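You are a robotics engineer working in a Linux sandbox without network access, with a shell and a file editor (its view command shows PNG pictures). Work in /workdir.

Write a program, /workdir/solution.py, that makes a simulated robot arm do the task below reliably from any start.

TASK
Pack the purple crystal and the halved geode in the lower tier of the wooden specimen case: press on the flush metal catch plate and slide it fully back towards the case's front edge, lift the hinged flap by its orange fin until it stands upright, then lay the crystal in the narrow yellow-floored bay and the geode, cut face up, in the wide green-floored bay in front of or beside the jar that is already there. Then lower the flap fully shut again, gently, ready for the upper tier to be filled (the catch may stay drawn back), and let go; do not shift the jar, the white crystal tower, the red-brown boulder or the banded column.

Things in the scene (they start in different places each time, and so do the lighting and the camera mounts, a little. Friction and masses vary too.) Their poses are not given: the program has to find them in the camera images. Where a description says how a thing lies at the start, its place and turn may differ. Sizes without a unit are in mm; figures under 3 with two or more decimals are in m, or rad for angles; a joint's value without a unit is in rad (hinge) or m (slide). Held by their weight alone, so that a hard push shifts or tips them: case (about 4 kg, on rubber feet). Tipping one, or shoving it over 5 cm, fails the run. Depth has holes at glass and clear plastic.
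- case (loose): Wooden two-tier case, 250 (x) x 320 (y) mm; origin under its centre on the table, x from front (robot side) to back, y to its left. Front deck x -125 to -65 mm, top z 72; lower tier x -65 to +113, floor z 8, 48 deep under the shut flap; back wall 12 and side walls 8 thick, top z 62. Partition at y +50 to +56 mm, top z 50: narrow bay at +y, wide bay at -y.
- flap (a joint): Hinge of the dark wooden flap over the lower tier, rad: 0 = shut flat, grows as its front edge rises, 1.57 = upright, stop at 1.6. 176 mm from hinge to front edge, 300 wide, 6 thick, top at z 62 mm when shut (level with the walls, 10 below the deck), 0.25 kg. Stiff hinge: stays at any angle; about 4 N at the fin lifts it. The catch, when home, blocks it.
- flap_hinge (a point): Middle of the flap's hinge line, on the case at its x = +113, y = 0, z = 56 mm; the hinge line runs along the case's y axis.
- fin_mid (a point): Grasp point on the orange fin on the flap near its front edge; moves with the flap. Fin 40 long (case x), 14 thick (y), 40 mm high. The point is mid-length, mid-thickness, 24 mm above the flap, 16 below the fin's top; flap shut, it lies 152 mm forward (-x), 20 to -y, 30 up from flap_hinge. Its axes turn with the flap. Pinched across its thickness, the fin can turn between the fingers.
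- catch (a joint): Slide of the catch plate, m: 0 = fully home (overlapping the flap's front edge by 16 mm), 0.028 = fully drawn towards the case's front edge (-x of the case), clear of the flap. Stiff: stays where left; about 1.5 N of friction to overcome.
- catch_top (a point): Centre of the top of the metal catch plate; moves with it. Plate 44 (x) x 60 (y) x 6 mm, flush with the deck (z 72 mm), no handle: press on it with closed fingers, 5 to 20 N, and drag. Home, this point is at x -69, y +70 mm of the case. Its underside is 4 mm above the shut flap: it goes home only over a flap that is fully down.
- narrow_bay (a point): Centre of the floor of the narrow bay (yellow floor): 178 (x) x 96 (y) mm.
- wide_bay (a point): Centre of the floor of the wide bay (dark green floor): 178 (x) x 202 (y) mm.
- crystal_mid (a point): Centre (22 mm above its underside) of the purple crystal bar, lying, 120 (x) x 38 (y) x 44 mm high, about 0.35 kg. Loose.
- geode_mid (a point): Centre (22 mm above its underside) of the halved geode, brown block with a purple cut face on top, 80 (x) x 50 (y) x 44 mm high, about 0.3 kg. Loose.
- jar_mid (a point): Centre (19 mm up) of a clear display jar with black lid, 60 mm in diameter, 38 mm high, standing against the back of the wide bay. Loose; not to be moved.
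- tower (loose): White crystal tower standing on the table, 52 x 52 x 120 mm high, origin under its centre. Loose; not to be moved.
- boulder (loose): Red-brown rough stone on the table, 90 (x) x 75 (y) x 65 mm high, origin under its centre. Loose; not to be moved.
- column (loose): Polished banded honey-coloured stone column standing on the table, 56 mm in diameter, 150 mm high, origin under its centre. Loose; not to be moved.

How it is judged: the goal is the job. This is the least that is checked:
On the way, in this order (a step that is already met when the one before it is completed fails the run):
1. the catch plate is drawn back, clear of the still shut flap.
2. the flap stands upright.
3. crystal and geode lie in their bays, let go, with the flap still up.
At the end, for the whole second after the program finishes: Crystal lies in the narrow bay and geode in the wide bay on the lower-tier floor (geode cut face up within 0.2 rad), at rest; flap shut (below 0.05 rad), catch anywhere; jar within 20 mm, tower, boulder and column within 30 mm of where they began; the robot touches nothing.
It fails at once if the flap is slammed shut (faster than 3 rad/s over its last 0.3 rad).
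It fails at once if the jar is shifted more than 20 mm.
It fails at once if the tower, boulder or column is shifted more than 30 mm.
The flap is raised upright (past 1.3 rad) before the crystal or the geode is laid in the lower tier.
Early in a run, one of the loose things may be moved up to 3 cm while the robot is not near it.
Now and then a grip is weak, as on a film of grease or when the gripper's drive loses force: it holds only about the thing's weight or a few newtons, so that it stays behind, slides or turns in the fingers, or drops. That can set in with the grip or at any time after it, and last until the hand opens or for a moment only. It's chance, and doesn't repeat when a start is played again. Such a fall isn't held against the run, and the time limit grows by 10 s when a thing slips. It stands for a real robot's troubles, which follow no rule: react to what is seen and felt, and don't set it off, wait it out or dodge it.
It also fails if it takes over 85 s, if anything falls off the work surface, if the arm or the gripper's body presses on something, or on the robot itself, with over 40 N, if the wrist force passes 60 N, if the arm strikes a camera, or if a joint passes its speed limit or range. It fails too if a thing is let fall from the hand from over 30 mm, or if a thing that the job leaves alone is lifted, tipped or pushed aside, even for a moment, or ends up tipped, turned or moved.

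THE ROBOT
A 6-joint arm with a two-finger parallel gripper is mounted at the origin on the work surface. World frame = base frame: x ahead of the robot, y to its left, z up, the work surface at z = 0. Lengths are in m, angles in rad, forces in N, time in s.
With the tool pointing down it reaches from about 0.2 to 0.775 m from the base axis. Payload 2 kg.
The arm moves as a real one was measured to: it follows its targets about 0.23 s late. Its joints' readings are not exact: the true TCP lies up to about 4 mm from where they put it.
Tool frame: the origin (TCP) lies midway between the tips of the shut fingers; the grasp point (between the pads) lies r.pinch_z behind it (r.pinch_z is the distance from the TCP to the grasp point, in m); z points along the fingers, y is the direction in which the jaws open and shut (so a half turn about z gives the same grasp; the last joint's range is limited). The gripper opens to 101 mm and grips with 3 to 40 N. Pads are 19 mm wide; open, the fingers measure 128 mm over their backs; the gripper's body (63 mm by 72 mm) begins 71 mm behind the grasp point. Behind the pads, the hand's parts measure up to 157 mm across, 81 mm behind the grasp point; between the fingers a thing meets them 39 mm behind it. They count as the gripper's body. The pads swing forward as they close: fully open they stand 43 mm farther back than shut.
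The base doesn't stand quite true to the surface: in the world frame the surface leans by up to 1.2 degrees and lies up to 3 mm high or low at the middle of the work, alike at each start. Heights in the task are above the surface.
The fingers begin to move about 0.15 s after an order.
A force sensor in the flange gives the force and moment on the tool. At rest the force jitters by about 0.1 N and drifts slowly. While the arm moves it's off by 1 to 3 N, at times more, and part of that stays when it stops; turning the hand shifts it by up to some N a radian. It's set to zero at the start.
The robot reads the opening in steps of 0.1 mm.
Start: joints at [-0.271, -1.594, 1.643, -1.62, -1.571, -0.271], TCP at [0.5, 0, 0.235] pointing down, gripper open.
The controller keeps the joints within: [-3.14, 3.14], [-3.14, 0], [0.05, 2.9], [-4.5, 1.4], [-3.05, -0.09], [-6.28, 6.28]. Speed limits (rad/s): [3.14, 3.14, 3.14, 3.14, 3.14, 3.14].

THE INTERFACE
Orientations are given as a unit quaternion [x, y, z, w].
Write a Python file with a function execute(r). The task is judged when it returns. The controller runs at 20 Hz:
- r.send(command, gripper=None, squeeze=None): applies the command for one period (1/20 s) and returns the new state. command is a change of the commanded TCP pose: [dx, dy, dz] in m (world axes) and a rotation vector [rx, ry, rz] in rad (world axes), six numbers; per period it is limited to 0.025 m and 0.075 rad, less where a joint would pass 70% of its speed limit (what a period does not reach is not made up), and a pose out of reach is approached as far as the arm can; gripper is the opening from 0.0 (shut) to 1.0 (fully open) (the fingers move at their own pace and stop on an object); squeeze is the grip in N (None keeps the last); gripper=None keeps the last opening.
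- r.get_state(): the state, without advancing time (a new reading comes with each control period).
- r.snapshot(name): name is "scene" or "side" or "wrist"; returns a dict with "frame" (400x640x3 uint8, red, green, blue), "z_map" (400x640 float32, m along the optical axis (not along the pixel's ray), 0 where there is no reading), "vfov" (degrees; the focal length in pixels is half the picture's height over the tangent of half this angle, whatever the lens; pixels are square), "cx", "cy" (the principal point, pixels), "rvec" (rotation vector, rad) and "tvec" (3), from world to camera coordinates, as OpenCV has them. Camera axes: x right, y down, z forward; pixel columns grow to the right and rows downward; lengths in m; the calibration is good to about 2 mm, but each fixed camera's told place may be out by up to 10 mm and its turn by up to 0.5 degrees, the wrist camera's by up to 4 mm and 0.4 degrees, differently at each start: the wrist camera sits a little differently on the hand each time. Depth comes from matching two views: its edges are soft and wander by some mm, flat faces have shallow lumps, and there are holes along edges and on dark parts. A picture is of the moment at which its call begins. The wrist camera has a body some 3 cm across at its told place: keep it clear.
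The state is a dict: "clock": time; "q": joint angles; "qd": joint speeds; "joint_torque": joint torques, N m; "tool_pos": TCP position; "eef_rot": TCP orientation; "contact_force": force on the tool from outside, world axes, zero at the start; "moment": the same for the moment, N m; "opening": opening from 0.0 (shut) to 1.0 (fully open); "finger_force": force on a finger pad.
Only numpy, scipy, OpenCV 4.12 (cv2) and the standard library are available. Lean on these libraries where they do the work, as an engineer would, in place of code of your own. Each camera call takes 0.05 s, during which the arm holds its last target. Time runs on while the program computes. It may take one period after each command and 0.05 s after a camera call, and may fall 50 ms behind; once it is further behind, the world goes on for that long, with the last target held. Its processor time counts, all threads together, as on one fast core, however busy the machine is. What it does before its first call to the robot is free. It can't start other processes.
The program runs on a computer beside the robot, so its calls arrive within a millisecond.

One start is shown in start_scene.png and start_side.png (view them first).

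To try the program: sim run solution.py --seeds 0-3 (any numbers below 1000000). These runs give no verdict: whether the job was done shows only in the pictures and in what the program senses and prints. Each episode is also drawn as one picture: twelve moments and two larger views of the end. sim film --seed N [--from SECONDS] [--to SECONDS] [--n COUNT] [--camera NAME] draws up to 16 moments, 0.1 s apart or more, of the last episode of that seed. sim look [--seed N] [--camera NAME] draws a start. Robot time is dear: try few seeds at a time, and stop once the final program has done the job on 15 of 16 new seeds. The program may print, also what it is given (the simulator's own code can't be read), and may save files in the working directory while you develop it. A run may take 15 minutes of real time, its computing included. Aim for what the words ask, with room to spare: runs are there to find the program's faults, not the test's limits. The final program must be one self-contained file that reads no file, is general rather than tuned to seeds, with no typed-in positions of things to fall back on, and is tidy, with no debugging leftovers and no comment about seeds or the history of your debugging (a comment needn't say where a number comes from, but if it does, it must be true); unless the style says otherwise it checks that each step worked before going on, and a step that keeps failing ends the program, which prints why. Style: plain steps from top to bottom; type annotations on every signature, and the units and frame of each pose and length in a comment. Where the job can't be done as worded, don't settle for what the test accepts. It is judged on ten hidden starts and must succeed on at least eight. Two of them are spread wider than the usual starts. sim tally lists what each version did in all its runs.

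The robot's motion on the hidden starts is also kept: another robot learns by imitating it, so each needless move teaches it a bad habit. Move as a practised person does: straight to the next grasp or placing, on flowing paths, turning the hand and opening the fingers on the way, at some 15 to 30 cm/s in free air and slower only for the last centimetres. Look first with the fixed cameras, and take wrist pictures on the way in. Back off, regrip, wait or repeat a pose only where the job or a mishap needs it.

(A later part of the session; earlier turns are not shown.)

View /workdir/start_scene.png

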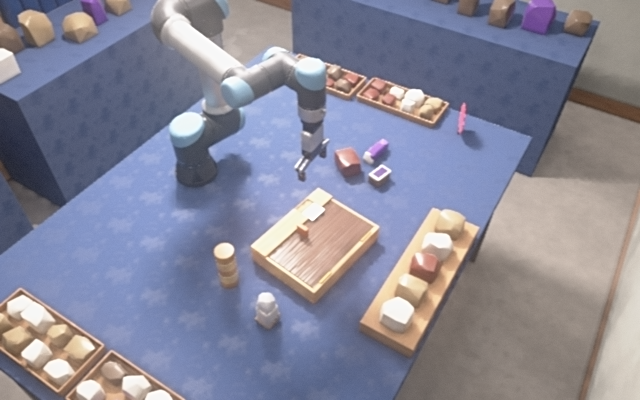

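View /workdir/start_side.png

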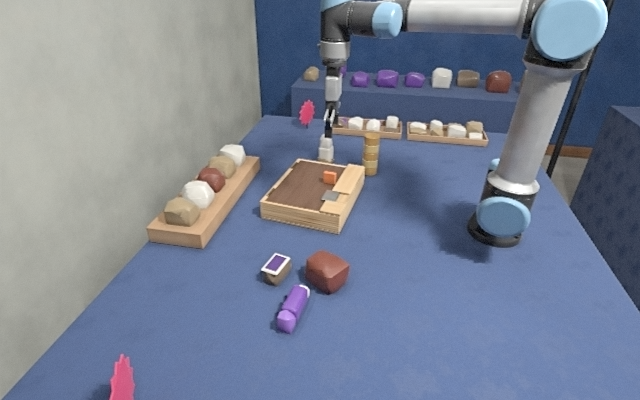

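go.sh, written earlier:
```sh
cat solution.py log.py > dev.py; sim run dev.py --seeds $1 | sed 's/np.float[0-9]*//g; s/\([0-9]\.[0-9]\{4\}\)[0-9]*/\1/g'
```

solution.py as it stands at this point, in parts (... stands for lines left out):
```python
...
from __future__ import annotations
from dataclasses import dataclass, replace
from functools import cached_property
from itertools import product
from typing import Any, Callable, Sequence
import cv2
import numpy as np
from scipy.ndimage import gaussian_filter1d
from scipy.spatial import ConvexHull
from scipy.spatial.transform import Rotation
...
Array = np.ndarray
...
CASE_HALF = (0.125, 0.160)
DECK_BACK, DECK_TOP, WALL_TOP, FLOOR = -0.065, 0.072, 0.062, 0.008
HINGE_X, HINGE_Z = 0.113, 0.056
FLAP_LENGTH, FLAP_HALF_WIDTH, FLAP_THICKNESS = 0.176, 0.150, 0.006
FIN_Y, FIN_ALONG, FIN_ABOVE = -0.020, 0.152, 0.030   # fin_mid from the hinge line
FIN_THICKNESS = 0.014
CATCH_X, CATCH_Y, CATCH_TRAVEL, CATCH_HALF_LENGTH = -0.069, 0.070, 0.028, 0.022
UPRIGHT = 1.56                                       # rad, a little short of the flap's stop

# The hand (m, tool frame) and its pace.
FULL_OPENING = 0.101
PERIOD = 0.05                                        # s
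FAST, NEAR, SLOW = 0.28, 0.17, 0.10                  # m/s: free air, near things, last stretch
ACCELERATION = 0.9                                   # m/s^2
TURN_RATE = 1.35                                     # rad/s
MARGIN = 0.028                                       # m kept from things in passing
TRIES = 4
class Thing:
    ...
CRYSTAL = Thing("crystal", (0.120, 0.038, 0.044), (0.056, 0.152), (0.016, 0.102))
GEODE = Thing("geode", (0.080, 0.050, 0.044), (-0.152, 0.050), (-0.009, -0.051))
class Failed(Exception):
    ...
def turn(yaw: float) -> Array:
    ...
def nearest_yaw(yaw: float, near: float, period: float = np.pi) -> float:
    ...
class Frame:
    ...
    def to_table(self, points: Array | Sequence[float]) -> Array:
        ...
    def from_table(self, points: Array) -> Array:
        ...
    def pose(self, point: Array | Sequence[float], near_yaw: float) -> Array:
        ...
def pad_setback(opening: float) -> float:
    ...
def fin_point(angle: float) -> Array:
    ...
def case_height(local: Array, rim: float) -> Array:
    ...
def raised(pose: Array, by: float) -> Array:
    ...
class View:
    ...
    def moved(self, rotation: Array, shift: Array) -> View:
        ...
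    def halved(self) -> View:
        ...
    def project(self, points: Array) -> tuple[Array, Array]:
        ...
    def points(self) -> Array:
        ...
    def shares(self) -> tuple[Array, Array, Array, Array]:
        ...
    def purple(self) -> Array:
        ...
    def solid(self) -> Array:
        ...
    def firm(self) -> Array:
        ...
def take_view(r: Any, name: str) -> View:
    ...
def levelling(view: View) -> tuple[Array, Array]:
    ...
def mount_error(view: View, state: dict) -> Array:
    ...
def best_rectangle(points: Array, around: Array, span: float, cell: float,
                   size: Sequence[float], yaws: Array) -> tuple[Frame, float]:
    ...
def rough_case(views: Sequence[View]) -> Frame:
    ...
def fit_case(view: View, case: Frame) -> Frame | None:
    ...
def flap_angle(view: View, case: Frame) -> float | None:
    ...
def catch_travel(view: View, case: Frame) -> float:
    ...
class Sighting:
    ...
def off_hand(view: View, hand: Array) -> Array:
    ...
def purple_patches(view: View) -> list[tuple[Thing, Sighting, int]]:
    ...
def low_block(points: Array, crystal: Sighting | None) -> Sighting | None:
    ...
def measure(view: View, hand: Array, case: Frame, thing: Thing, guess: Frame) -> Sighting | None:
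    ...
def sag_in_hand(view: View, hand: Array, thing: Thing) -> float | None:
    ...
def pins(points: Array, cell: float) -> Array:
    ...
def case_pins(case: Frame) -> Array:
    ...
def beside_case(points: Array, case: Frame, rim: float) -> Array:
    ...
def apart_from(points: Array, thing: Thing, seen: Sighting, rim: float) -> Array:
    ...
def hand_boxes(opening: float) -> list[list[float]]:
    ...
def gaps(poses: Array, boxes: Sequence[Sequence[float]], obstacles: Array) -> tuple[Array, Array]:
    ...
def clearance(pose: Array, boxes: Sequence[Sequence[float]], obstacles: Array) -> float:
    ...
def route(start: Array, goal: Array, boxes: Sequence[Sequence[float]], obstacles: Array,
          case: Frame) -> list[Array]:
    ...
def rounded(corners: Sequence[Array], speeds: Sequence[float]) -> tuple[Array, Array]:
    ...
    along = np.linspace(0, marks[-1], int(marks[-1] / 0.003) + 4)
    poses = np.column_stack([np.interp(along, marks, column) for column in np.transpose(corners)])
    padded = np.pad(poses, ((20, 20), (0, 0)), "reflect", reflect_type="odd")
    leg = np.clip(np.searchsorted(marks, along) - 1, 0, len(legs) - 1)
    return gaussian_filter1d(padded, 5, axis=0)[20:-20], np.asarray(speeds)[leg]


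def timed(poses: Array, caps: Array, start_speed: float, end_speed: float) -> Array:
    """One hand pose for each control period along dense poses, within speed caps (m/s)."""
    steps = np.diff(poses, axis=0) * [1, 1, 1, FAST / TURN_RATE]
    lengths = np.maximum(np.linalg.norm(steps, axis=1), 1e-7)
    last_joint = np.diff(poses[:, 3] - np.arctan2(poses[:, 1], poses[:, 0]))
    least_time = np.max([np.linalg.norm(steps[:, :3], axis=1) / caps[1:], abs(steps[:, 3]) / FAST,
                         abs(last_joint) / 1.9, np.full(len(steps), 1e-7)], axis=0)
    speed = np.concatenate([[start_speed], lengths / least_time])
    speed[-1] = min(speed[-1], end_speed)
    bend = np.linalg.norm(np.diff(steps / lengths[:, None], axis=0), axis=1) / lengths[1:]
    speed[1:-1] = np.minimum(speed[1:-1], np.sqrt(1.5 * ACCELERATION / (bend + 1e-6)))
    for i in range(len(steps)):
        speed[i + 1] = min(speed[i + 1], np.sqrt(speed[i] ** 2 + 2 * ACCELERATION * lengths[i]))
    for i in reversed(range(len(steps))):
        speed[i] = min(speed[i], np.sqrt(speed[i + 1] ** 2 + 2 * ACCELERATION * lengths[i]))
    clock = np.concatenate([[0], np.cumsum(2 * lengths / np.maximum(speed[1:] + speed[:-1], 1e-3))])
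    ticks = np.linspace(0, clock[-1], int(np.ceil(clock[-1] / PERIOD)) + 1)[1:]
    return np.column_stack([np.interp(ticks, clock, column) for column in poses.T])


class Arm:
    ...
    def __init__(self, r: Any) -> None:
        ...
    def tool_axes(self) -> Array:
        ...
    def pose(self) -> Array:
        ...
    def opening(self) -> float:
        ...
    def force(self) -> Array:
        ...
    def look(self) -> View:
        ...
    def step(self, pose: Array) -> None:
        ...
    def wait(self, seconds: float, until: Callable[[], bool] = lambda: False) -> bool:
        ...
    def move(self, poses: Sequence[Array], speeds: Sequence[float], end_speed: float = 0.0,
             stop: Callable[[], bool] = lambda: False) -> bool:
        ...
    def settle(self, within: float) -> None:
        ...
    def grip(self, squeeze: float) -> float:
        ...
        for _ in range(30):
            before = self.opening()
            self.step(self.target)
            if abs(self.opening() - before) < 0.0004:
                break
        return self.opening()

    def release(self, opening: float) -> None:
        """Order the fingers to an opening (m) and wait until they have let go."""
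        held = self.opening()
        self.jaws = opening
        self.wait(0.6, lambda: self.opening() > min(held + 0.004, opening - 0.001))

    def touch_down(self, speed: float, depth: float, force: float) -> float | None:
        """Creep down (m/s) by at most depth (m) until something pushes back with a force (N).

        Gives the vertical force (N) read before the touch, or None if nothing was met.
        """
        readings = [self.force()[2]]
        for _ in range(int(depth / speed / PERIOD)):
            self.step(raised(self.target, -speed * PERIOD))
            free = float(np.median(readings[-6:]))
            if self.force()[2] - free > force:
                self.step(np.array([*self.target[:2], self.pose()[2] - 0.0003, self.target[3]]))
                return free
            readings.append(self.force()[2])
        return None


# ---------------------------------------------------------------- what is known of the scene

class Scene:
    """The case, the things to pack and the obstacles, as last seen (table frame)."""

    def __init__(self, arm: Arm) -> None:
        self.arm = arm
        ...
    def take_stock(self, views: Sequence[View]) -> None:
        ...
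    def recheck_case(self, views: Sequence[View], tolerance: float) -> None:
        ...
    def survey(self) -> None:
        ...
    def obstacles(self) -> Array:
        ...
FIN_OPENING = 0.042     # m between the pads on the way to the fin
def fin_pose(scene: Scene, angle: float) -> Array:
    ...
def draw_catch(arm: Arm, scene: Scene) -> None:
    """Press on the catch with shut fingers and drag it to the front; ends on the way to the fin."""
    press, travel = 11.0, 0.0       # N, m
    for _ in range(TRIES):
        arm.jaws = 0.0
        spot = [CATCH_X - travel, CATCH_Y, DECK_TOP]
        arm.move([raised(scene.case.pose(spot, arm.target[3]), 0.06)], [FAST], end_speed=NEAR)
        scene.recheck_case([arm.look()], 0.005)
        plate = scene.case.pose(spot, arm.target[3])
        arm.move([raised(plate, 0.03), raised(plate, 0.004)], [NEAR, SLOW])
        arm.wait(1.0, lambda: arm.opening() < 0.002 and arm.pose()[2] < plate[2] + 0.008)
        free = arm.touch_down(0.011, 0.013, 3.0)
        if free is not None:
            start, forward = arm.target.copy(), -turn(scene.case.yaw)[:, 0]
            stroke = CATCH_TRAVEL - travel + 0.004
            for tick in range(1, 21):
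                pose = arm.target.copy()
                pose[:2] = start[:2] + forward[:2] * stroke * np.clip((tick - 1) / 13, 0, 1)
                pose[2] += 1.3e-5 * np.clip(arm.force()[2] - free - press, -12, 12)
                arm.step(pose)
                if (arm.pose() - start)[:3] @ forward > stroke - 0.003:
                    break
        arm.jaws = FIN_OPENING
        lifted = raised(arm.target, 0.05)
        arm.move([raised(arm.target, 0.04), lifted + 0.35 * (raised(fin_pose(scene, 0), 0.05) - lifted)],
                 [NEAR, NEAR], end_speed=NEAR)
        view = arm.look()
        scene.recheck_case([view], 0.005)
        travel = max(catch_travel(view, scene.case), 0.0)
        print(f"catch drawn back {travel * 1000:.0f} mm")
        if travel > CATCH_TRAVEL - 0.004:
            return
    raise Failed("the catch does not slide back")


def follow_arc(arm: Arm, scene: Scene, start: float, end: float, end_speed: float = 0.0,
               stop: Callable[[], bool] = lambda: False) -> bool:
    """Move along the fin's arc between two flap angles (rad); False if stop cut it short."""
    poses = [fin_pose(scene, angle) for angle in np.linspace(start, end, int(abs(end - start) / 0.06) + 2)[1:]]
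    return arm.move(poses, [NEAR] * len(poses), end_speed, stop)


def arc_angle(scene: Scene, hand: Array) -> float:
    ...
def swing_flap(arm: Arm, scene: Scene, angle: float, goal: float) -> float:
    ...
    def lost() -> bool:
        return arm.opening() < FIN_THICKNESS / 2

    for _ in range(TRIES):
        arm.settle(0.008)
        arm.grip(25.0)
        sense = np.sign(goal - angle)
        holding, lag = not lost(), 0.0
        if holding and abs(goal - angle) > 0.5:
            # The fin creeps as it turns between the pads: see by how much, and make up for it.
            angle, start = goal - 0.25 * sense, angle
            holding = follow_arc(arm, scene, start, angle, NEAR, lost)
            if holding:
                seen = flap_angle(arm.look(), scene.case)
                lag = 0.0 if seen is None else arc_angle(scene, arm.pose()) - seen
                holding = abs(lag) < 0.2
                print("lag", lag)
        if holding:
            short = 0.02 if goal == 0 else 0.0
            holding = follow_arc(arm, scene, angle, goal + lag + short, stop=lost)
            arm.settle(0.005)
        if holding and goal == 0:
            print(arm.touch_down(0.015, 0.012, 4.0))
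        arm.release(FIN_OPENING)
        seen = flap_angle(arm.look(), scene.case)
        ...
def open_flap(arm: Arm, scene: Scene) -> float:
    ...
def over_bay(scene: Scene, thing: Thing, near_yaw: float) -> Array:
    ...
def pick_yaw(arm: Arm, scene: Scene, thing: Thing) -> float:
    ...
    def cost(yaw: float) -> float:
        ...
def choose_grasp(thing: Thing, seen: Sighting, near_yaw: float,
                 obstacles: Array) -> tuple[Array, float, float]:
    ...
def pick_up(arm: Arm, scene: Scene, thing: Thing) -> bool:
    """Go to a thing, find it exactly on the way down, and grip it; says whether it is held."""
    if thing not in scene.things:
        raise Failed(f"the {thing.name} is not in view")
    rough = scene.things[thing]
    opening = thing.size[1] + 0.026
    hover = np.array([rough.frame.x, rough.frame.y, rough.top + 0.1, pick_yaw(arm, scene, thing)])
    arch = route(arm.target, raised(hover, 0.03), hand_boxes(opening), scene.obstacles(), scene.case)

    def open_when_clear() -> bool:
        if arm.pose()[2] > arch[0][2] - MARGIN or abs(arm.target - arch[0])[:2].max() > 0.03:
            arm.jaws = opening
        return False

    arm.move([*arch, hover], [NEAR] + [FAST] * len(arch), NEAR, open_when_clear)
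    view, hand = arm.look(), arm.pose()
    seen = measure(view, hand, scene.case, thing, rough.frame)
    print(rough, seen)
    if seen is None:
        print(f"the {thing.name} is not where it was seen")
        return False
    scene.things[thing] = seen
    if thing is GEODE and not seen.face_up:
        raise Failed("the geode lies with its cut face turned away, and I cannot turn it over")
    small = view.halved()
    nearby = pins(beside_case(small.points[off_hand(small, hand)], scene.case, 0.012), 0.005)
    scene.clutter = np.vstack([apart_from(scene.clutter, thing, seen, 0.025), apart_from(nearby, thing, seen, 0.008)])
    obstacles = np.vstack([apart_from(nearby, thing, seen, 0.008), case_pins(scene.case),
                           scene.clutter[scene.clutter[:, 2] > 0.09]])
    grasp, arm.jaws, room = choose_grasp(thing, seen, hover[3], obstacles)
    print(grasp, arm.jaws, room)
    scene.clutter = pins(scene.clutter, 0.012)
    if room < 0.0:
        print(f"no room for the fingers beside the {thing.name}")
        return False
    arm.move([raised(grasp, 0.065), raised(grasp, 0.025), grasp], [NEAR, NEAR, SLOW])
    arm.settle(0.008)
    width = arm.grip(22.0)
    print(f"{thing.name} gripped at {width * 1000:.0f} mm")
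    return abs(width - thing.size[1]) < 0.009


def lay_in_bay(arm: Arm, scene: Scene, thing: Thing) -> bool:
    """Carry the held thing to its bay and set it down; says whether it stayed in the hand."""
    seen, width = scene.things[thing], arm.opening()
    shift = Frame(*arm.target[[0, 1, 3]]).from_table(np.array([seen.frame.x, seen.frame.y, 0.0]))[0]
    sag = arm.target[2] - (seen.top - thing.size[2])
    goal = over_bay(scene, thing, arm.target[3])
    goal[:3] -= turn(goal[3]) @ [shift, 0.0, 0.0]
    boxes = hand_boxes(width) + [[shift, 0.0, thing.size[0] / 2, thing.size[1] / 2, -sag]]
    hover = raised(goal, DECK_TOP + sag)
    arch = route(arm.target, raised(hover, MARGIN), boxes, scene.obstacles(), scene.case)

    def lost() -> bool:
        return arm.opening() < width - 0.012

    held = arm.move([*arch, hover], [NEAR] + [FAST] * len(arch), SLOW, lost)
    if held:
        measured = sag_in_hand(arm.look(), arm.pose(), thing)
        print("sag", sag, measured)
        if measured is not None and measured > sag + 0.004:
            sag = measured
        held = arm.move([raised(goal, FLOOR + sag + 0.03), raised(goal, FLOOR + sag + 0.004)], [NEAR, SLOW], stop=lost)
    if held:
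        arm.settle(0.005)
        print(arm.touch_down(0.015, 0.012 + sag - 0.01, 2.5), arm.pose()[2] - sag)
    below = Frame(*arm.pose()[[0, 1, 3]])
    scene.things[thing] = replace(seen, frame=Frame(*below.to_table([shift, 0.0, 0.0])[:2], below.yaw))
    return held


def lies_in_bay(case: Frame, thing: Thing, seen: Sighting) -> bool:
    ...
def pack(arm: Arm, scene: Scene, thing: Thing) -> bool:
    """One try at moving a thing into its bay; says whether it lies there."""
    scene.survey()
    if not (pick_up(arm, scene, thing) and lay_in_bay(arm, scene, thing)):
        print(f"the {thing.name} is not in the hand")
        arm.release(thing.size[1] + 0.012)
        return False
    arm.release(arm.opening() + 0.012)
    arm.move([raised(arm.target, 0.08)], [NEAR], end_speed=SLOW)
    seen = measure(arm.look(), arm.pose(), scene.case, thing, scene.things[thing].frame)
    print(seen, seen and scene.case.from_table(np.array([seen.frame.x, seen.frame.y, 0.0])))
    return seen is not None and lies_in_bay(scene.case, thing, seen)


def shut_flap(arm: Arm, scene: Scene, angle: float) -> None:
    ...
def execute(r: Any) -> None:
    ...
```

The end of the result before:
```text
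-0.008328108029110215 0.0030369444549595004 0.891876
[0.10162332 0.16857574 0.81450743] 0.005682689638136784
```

```bash
cd /workdir; python3 - <<'E'
s=open('solution.py').read()
def rep(a,b):
    global s
    assert s.count(a)==1,(s.count(a),a)
    s=s.replace(a,b)
rep("UPRIGHT = 1.56 ","UPRIGHT = 1.57 ")
rep('''def timed(poses: Array, caps: Array, start_speed: float, end_speed: float) -> Array:
    """One hand pose for each control period along dense poses, within speed caps (m/s)."""
''','''def within_reach(poses: Array) -> tuple[Array, Array]:
    """Hand poses, lowered where the arm would be fully stretched, and the elbow's angles (rad)."""
    stretch, wrist_above_shoulder = 0.817, 0.170     # m; the second with the TCP at z = 0
    outward = np.sqrt(np.maximum(poses[:, 0] ** 2 + poses[:, 1] ** 2 - 0.133 ** 2, 0)) - 0.100
    ceiling = np.sqrt(np.maximum((stretch - 0.004) ** 2 - outward ** 2, 0)) - wrist_above_shoulder
    poses = np.column_stack([poses[:, :2], np.clip(ceiling, poses[:, 2] - 0.02, poses[:, 2]), poses[:, 3]])
    return poses, 2 * np.arccos(np.minimum(np.hypot(outward, poses[:, 2] + wrist_above_shoulder) / stretch, 1))


def timed(poses: Array, caps: Array, start_speed: float, end_speed: float) -> Array:
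    """One hand pose for each control period along dense poses, within speed caps (m/s)."""
    poses, elbow = within_reach(poses)
''')
rep("abs(last_joint) / 1.9, np.full","abs(last_joint) / 1.9, abs(np.diff(elbow)) / 1.7, np.full")
rep('''    def release(self, opening: float) -> None:
        """Order the fingers to an opening (m) and wait until they have let go."""
        held = self.opening()
        self.jaws = opening
''','''    def release(self, opening: float, meanwhile: Callable[[], None] = lambda: None) -> None:
        """Order the fingers to an opening (m) and wait until they have let go."""
        held = self.opening()
        self.jaws = opening
        self.step(self.target)
        meanwhile()
''')
a=s.index("    def touch_down(");b=s.index("# ---------------------------------------------------------------- what is known")
s=s[:a]+'''    def lower(self, poses: Sequence[Array], speeds: Sequence[float],
              stop: Callable[[], bool] = lambda: False) -> bool:
        """Like move, but on the way down to something: it also gives way if the hand is pushed up."""
        free = self.force()[2]

        def bumped() -> bool:
            return self.force()[2] - free > 9.0

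        arrived = self.move(poses, speeds, stop=lambda: bumped() or stop())
        if bumped():
            self.step(raised(self.pose(), 0.004))
        return arrived

    def touch_down(self, speed: float, depth: float, sink: float) -> float | None:
        """Creep down (m/s) by at most depth (m) until something is met, and stay sink (m) below there.

        Gives the vertical force (N) read before the touch, or None if nothing was met.
        """
        readings = [self.force()[2]]
        for _ in range(int(depth / speed / PERIOD)):
            self.step(raised(self.target, -speed * PERIOD))
            free = float(np.median(readings[-6:]))
            if self.force()[2] - free > 2.8:
                self.step(np.array([*self.target[:2], self.pose()[2] - sink, self.target[3]]))
                return free
            readings.append(self.force()[2])
        return None


'''+s[b:]
# catch
rep('''        arm.move([raised(scene.case.pose(spot, arm.target[3]), 0.06)], [FAST], end_speed=NEAR)
''','''        hover = raised(scene.case.pose(spot, arm.target[3]), 0.06)
        arch = route(arm.target, hover, hand_boxes(0.0) + hand_boxes(arm.opening()), scene.clutter, scene.case)
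        arm.move(arch, [FAST] * len(arch), end_speed=NEAR)
''')
rep("arm.touch_down(0.011, 0.013, 3.0)","arm.touch_down(0.011, 0.013, 0.0008)")
rep("press, travel = 11.0","press, travel = 12.0")
# flap
rep('''    poses = [fin_pose(scene, angle) for angle in np.linspace(start, end, int(abs(end - start) / 0.06) + 2)[1:]]
    return arm.move(poses, [NEAR] * len(poses), end_speed, stop)''','''    poses = []
    for angle in np.linspace(start, end, int(abs(end - start) / 0.06) + 2)[1:]:
        # At speed the lagging arm cuts inside the arc, so aim a little outside it.
        outward = 0.0022 * np.clip(min(angle, UPRIGHT - angle) / 0.25, 0, 1)
        radial = (fin_point(angle) - [HINGE_X, FIN_Y, HINGE_Z]) / np.hypot(FIN_ALONG, FIN_ABOVE)
        poses.append(fin_pose(scene, angle) + np.append(turn(scene.case.yaw) @ radial * outward, 0.0))
    return arm.move(poses, [NEAR] * len(poses), end_speed, stop)''')
rep("short = 0.02 if goal == 0 else 0.0","short = 0.006 if goal == 0 else 0.0")
rep('''stop=lost)
            arm.settle(0.005)
        if holding and goal == 0:
            print(arm.touch_down(0.015, 0.012, 4.0))
        arm.release(FIN_OPENING)
''','''stop=lost)
            arm.settle(0.002 if goal == 0 else 0.004)
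        if holding and goal == 0:
            print(arm.touch_down(0.007, 0.004, 0.0))
        arm.release(FIN_OPENING, scene.survey if goal == UPRIGHT else lambda: None)
''')
rep("arm.grip(25.0)","arm.grip(18.0 if goal == 0 else 25.0)")
# pick
rep('''    hover = np.array([rough.frame.x, rough.frame.y, rough.top + 0.1, pick_yaw(arm, scene, thing)])
    arch = route(arm.target, raised(hover, 0.03), hand_boxes(opening), scene.obstacles(), scene.case)
''','''    above = np.array([rough.frame.x, rough.frame.y, rough.top + 0.105, pick_yaw(arm, scene, thing)])
    arch = route(arm.target, above, hand_boxes(opening), scene.obstacles(), scene.case)
    hover = raised(arch[-1], -0.02)
''')
rep('''    arm.move([raised(grasp, 0.065), raised(grasp, 0.025), grasp], [NEAR, NEAR, SLOW])
''','''    aligned = raised(grasp, max(hover[2] - 0.035 - grasp[2], 0.06))
    if not arm.lower([aligned, raised(grasp, 0.025), grasp], [NEAR, NEAR, SLOW]):
        print(f"the hand met something beside the {thing.name}")
        return False
''')
a=s.index("    held = arm.move([*arch, hover]");b=s.index("    below = Frame")
s=s[:a]+'''    if arm.move([*arch, hover], [NEAR] + [FAST] * len(arch), SLOW, lost):
        measured = sag_in_hand(arm.look(), arm.pose(), thing)
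        print("sag", sag, measured)
        slid = measured - sag if measured is not None and measured > sag + 0.004 else 0.0
        down = raised(goal, FLOOR + sag + slid)
        if arm.lower([raised(down, 0.025), raised(down, 0.004)], [NEAR, SLOW], lost):
            arm.settle(0.005)
            print(arm.touch_down(0.014, 0.009 + slid, 0.0), arm.pose()[2] - sag)
'''+s[b:]
rep("    return held\n","    return not lost()\n")
rep('''    scene.survey()
    if not (pick_up(arm, scene, thing) and lay_in_bay(arm, scene, thing)):
        print(f"the {thing.name} is not in the hand")
        arm.release(thing.size[1] + 0.012)
        return False
    arm.release(arm.opening() + 0.012)
    arm.move([raised(arm.target, 0.08)], [NEAR], end_speed=SLOW)
    seen = measure(arm.look(), arm.pose(), scene.case, thing, scene.things[thing].frame)
''','''    if not (pick_up(arm, scene, thing) and lay_in_bay(arm, scene, thing)):
        print(f"the {thing.name} is not in the hand")
        arm.release(max(arm.opening(), thing.size[1] + 0.012))
        arm.wait(0.3)
        scene.survey()
        return False
    spot = scene.things[thing].frame
    arm.release(arm.opening() + 0.012, scene.survey)
    arm.move([raised(arm.target, 0.07)], [NEAR], end_speed=NEAR)
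    seen = measure(arm.look(), arm.pose(), scene.case, thing, spot)
''')
open('solution.py','w').write(s)
E
sh go.sh 2-7 | sed 's/Sighting(frame=Frame//g; s/, tilt=0.0, face_up=True//'
```

```text
seed 2: ran (39.28 s, 0.07 s of it while the program computed)
  peaks (forces smoothed over 0.04 s; joint_speed as a share of its limit): {'wrist_N': 17.31, 'joint_speed': 0.57}
  printed:
    catch drawn back 29 mm
    lag 0.0592
    flap at 1.54 rad
    (x=(0.5920), y=(0.3998), yaw=(1.3044)), top=0.0441) (x=0.6007, y=0.3938, yaw=(1.1221)), top=0.0438, tilt=0.0338, face_up=True)
    [0.6007 0.3938 0.0092 1.1221] 0.064 0.01
    crystal gripped at 38 mm
    sag 0.0094 0.0111
    -3.5599 0.0096
    None None
    (x=(0.5743), y=(0.0138), yaw=(3.0155)), top=0.0438, tilt=0.0338, face_up=True) (x=0.5749, y=0.0142, yaw=(3.0083)), top=0.0511, tilt=0.0261, face_up=True)
    [0.5749 0.0142 0.0235 3.0083] 0.05 0.0064
    crystal gripped at 37 mm
    sag 0.0164 0.0187
    -3.8933 0.0078
    (x=0.5731, y=0.0148, yaw=(3.0482)), top=0.0505, tilt=0.0260, face_up=True) [0.0148 0.1028 0.        ]
    crystal lies in its bay
    (x=(0.4843), y=(0.4251), yaw=(1.4388)), top=0.0471) (x=0.4870, y=0.4267, yaw=(1.4523)), top=0.0449, tilt=0.0024, face_up=True)
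    [0.4870 0.4267 0.0073 1.4523] 0.076 0.01
    geode gripped at 50 mm
    sag 0.0063 0.0086
    -3.6003 0.0076
    None None
    (x=(0.5710), y=(0.0196), yaw=(3.0701)), top=0.0516) (x=0.5641, y=0.0159, yaw=(2.9758)), top=0.0511, tilt=0.0147, face_up=True)
    [0.5641  0.0159  0.0135 2.9758] 0.062 9.9230e-05
    geode gripped at 38 mm
    the geode is not in the hand
    (x=(0.5468), y=(0.0281), yaw=(2.0168)), top=0.0610) (x=0.5663, y=0.0175, yaw=(2.9922)), top=0.0511, tilt=0.0835, face_up=True)
    [0.5663 0.0175 0.0204 2.9922] 0.062 0.0002
    geode gripped at 38 mm
    the geode is not in the hand
    (x=(0.5499), y=(0.0266), yaw=(2.1943)), top=0.0645) (x=0.5655, y=0.0201, yaw=(3.0301)), top=0.0511, tilt=0.0996, face_up=True)
    [0.5655 0.0201 0.0204 3.0301] 0.062 -0.0002
    no room for the fingers beside the geode
    the geode is not in the hand
    stopped: the geode does not end up in its bay
    log 45899
seed 3: stopped at 45.90 s: the program stopped with an error, or used up its computing time (45.9 s)
  peaks (forces smoothed over 0.04 s; joint_speed as a share of its limit): {'wrist_N': 19.08, 'joint_speed': 0.39}
  printed:
    Traceback (most recent call last):
      File "/workdir/dev.py", line 1057, in execute
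        _pk.dump((l.L,l.S),open(f'logs/{key}.pkl','wb'))
        ~~~~~~~~^^^^^^^^^^^^^^^^^^^^^^^^^^^^^^^^^^^^^^^^
    OSError: [Errno 27] File too large
    catch drawn back 27 mm
    lag 0.0432
    flap at 1.54 rad
    (x=(0.4428), y=(0.2649), yaw=(1.8798)), top=0.0445) (x=0.4481, y=0.2429, yaw=(1.9824)), top=0.0440, tilt=0.0332, face_up=True)
    [ 0.4481  0.2429  0.0094 -1.1591] 0.064 0.01
    crystal gripped at 38 mm
    sag 0.0094 0.0103
    -4.2300 0.0086
    None None
    (x=(0.5936), y=(0.0618), yaw=(2.5125)), top=0.0506) (x=0.5605, y=0.0578, yaw=(3.1268)), top=0.0521, tilt=0.0323, face_up=True)
    [ 0.5605  0.0578  0.0175 -3.1563] 0.05 0.0052
    crystal gripped at 38 mm
    sag 0.0094 0.0105
    -3.9818 0.0089
    None None
    (x=(0.5912), y=(0.0692), yaw=(2.5044)), top=0.0552) (x=0.5586, y=0.0575, yaw=(0.0053)), top=0.0520, tilt=0.0274, face_up=True)
    [ 0.5586  0.0575  0.0244 -3.1362] 0.05 0.0066
    crystal gripped at 38 mm
    sag 0.0164 0.0174
    -3.9245 0.0087
    (x=0.5607, y=0.0574, yaw=(0.0545)), top=0.0516, tilt=0.0229, face_up=True) [0.0174  0.1016 0.        ]
    crystal lies in its bay
    (x=(0.5999), y=(-0.2689), yaw=(-2.8507)), top=0.0454) (x=0.6007, y=-0.2736, yaw=(0.3622)), top=0.0456, tilt=0.0112, face_up=True)
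    [ 0.6007 -0.2736  0.0149 -2.7793] 0.076 0.01
    geode gripped at 50 mm
    sag 0.0133 0.0146
    -3.9823 0.0098
    None None
    (x=(0.5642), y=(0.0612), yaw=(-3.1099)), top=0.0500) (x=0.5541, y=0.0559, yaw=(0.0586)), top=0.0521, tilt=0.0033, face_up=True)
    [ 0.5541  0.0559  0.0144 -3.0829] 0.062 -0.0008
    no room for the fingers beside the geode
    the geode is not in the hand
    (x=(0.5389), y=(-0.0970), yaw=(3.1408)), top=0.0575) (x=0.5381, y=-0.0959, yaw=(0.0012)), top=0.0534, tilt=0.0124, face_up=True)
    [ 0.5381  -0.0959    0.0157 -3.1403] 0.076 0.01
    geode gripped at 50 mm
    sag 0.0063 0.0077
    -3.8790 0.0097
    None None
    (x=(0.5377), y=(-0.0958), yaw=(-3.1201)), top=0.0534, tilt=0.0124, face_up=True) (x=0.5369, y=-0.0951, yaw=(3.1104)), top=0.0533, tilt=0.0151, face_up=True)
    [ 0.5369 -0.0951  0.0156  -3.1727 ] 0.076 0.01
    geode gripped at 50 mm
    sag 0.0063 0.0078
    -3.9239 0.0097
    None None
    stopped: the geode does not end up in its bay
    log 45036
seed 4: stopped at 45.90 s: the program stopped with an error, or used up its computing time (45.9 s)
  peaks (forces smoothed over 0.04 s; joint_speed as a share of its limit): {'wrist_N': 17.11, 'joint_speed': 0.56}
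  printed:
    Traceback (most recent call last):
      File "/workdir/dev.py", line 1057, in execute
        _pk.dump((l.L,l.S),open(f'logs/{key}.pkl','wb'))
        ~~~~~~~~^^^^^^^^^^^^^^^^^^^^^^^^^^^^^^^^^^^^^^^^
    OSError: [Errno 27] File too large
    catch drawn back 28 mm
    lag 0.0499
    flap at 1.54 rad
    (x=(0.4851), y=(0.4283), yaw=(1.1608)), top=0.0438) (x=0.4904, y=0.4128, yaw=(1.0973)), top=0.0430, tilt=0.0453, face_up=True)
    [0.4904 0.4128 0.0084 1.0973] 0.064 0.01
    crystal gripped at 38 mm
    sag 0.0094 0.0145
    -4.0787 0.0081
    None None
    (x=(0.5448), y=(0.0725), yaw=(2.4481)), top=0.0582) (x=0.5704, y=0.0638, yaw=(2.9912)), top=0.0519, tilt=0.0408, face_up=True)
    [0.5704  0.0638 0.0243 2.9912] 0.05 0.0065
    crystal gripped at 38 mm
    sag 0.0164 0.0213
    -4.0844 0.0086
    (x=0.5697, y=0.0630, yaw=(3.0137)), top=0.0512, tilt=0.0427, face_up=True) [0.0170  0.1012 0.        ]
    crystal lies in its bay
    (x=(0.5668), y=(0.2799), yaw=(0.9894)), top=0.0464) (x=0.5701, y=0.2794, yaw=(0.8642)), top=0.0435, tilt=0.0107, face_up=True)
    [0.5701 0.2794 0.0058 4.0058] 0.076 0.01
    geode gripped at 50 mm
    sag 0.0063 0.0075
    -2.9029 0.0090
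    None None
    (x=(0.5311), y=(-0.0840), yaw=(2.8202)), top=0.0603) (x=0.5248, y=-0.0849, yaw=(3.0563)), top=0.0527, tilt=0.0088, face_up=True)
    [ 0.5248 -0.0849  0.0150   3.0563] 0.076 0.01
    geode gripped at 50 mm
    sag 0.0063 0.0077
    -3.0752 0.0090
    None None
    (x=(0.5107), y=(-0.0816), yaw=(2.0046)), top=0.0563) (x=0.5242, y=-0.0836, yaw=(2.9574)), top=0.0527, tilt=0.0151, face_up=True)
    [ 0.5242 -0.0836  0.0150  2.9574] 0.076 0.01
    geode gripped at 50 mm
    sag 0.0063 0.0081
    -3.0911 0.0092
    None None
    (x=(0.5366), y=(-0.0918), yaw=(2.7672)), top=0.0660) (x=0.5259, y=-0.0839, yaw=(3.0898)), top=0.0526, tilt=0.0126, face_up=True)
    [ 0.5259 -0.0839  0.0149   3.0898] 0.076 0.01
    geode gripped at 50 mm
    sag 0.0063 0.0076
    -3.2491 0.0090
    None None
    stopped: the geode does not end up in its bay
    log 43883
seed 5: ran (33.3 s)
  peaks (forces smoothed over 0.04 s; joint_speed as a share of its limit): {'wrist_N': 17.41, 'joint_speed': 0.23}
  printed:
    catch drawn back 30 mm
    lag 0.0551
    flap at 1.53 rad
    (x=(0.3885), y=(-0.4109), yaw=(-2.9201)), top=0.0423) (x=0.3812, y=-0.4055, yaw=(0.2787)), top=0.0438, tilt=0.0407, face_up=True)
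    [ 0.3812 -0.4055  0.0092  0.2787] 0.064 0.01
    crystal gripped at 38 mm
    the crystal is not in the hand
    (x=(0.3883), y=(-0.3999), yaw=(-2.8638)), top=0.0441) (x=0.3802, y=-0.3942, yaw=(0.2915)), top=0.0438, tilt=0.0422, face_up=True)
    [ 0.3802  -0.3942  0.0092  0.2915] 0.064 0.01
    crystal gripped at 38 mm
    sag 0.0094 0.0150
    -2.0218 0.0079
    None None
    (x=(0.5762), y=(0.1965), yaw=(3.0717)), top=0.0438, tilt=0.0422, face_up=True) (x=0.5773, y=0.1972, yaw=(3.1134)), top=0.0515, tilt=0.0417, face_up=True)
    [0.5773 0.1972  0.0169 3.1134] 0.05 0.0046
    crystal gripped at 38 mm
    sag 0.0094 0.0151
    -2.2378 0.0081
    None None
    (x=(0.5764), y=(0.1966), yaw=(3.0717)), top=0.0515, tilt=0.0417, face_up=True) (x=0.5768, y=0.1958, yaw=(3.0943)), top=0.0515, tilt=0.0390, face_up=True)
    [0.5768 0.1958 0.0169 3.0943] 0.05 0.0046
    crystal gripped at 38 mm
    sag 0.0094 0.0153
    -2.2781 0.0082
    None None
    stopped: the crystal does not end up in its bay
    log 45697
seed 6: ran (39.05 s)
  peaks (forces smoothed over 0.04 s; joint_speed as a share of its limit): {'wrist_N': 17.59, 'joint_speed': 0.51}
  printed:
    catch drawn back 28 mm
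    lag 0.0529
    flap at 1.54 rad
    (x=(0.4167), y=(0.2176), yaw=(3.0800)), top=0.0446) (x=0.4197, y=0.2067, yaw=(0.0315)), top=0.0437, tilt=0.0333, face_up=True)
    [0.4197 0.2067  0.0092 3.1731] 0.064 0.01
    crystal gripped at 38 mm
    sag 0.0094 0.0139
    -2.8692 0.0076
    None None
    (x=(0.5790), y=(0.0587), yaw=(2.4988)), top=0.0559) (x=0.5980, y=0.0558, yaw=(3.1077)), top=0.0512, tilt=0.0346, face_up=True)
    [0.5980 0.0558 0.0236 3.1077] 0.05 0.0069
    crystal gripped at 37 mm
    sag 0.0164 0.0220
    -2.7857 0.0079
    (x=0.6027, y=0.0558, yaw=(0.0149)), top=0.0505, tilt=0.0414, face_up=True) [0.0188  0.1021 0.        ]
    crystal lies in its bay
    (x=(0.5627), y=(0.2257), yaw=(1.8411)), top=0.0470) (x=0.5596, y=0.2290, yaw=(1.8750)), top=0.0434, tilt=0.0155, face_up=True)
    [0.5596 0.2290  0.0057 1.8750] 0.076 0.01
    geode gripped at 50 mm
    sag 0.0063 0.0090
    -3.6373 0.0089
    None None
    (x=(0.5690), y=(-0.0960), yaw=(3.1029)), top=0.0434, tilt=0.0155, face_up=True) (x=0.5723, y=-0.0959, yaw=(0.0193)), top=0.0522, tilt=0.0039, face_up=True)
    [ 0.5723 -0.0959   0.0145   3.1609] 0.076 0.01
    geode gripped at 50 mm
    sag 0.0063 0.0081
    -3.6708 0.0086
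    None None
    (x=-0.0620, y=0.7250, yaw=(1.5372)), top=0.0422) (x=-0.0433, y=0.7088, yaw=(1.7788)), top=0.0586, tilt=0.1798, face_up=False)
    stopped: the geode lies with its cut face turned away, and I cannot turn it over
    log 45606
seed 7: ran (34.3 s)
  peaks (forces smoothed over 0.04 s; joint_speed as a share of its limit): {'wrist_N': 17.33, 'joint_speed': 0.55}
  printed:
    catch drawn back 27 mm
    lag 0.0487
    flap at 1.53 rad
    (x=(0.4041), y=(0.4236), yaw=(1.7509)), top=0.0457) (x=0.4108, y=0.4106, yaw=(1.7485)), top=0.0443, tilt=0.0367, face_up=True)
    [0.4108 0.4106 0.0097 1.7485 ] 0.064 0.01
    crystal gripped at 38 mm
    sag 0.0094 0.0146
    -2.6378 0.0083
    None None
    (x=(0.5569), y=(0.2219), yaw=(2.6037)), top=0.0563) (x=0.5842, y=0.2145, yaw=(3.0888)), top=0.0522, tilt=0.0408, face_up=True)
    [0.5842 0.2145  0.0176 3.0888] 0.05 0.0053
    crystal gripped at 38 mm
    sag 0.0094 0.0136
    -2.3912 0.0086
    None None
    (x=(0.5566), y=(0.2216), yaw=(2.5843)), top=0.0572) (x=0.5796, y=0.2160, yaw=(3.0542)), top=0.0523, tilt=0.0403, face_up=True)
    [0.5796 0.2160 0.0177  3.0542] 0.05 0.0054
    crystal gripped at 38 mm
    sag 0.0094 0.0149
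    -2.8735 0.0090
    None None
    (x=(0.5565), y=(0.2211), yaw=(2.5733)), top=0.0560) (x=0.5813, y=0.2164, yaw=(3.0661)), top=0.0523, tilt=0.0419, face_up=True)
    [0.5813 0.2164 0.0177 3.0661] 0.05 0.0052
    crystal gripped at 38 mm
    sag 0.0094 0.0151
    -2.7703 0.0089
    None None
    stopped: the crystal does not end up in its bay
    log 45804
seed 2 drawn, picture: /workdir/pics/film_18_2.png
seed 3 drawn, picture: /workdir/pics/film_18_3.png
seed 4 drawn, picture: /workdir/pics/film_18_4.png
seed 5 drawn, picture: /workdir/pics/film_18_5.png
seed 6 drawn, picture: /workdir/pics/film_18_6.png
seed 7 drawn, picture: /workdir/pics/film_18_7.png
6 run
```

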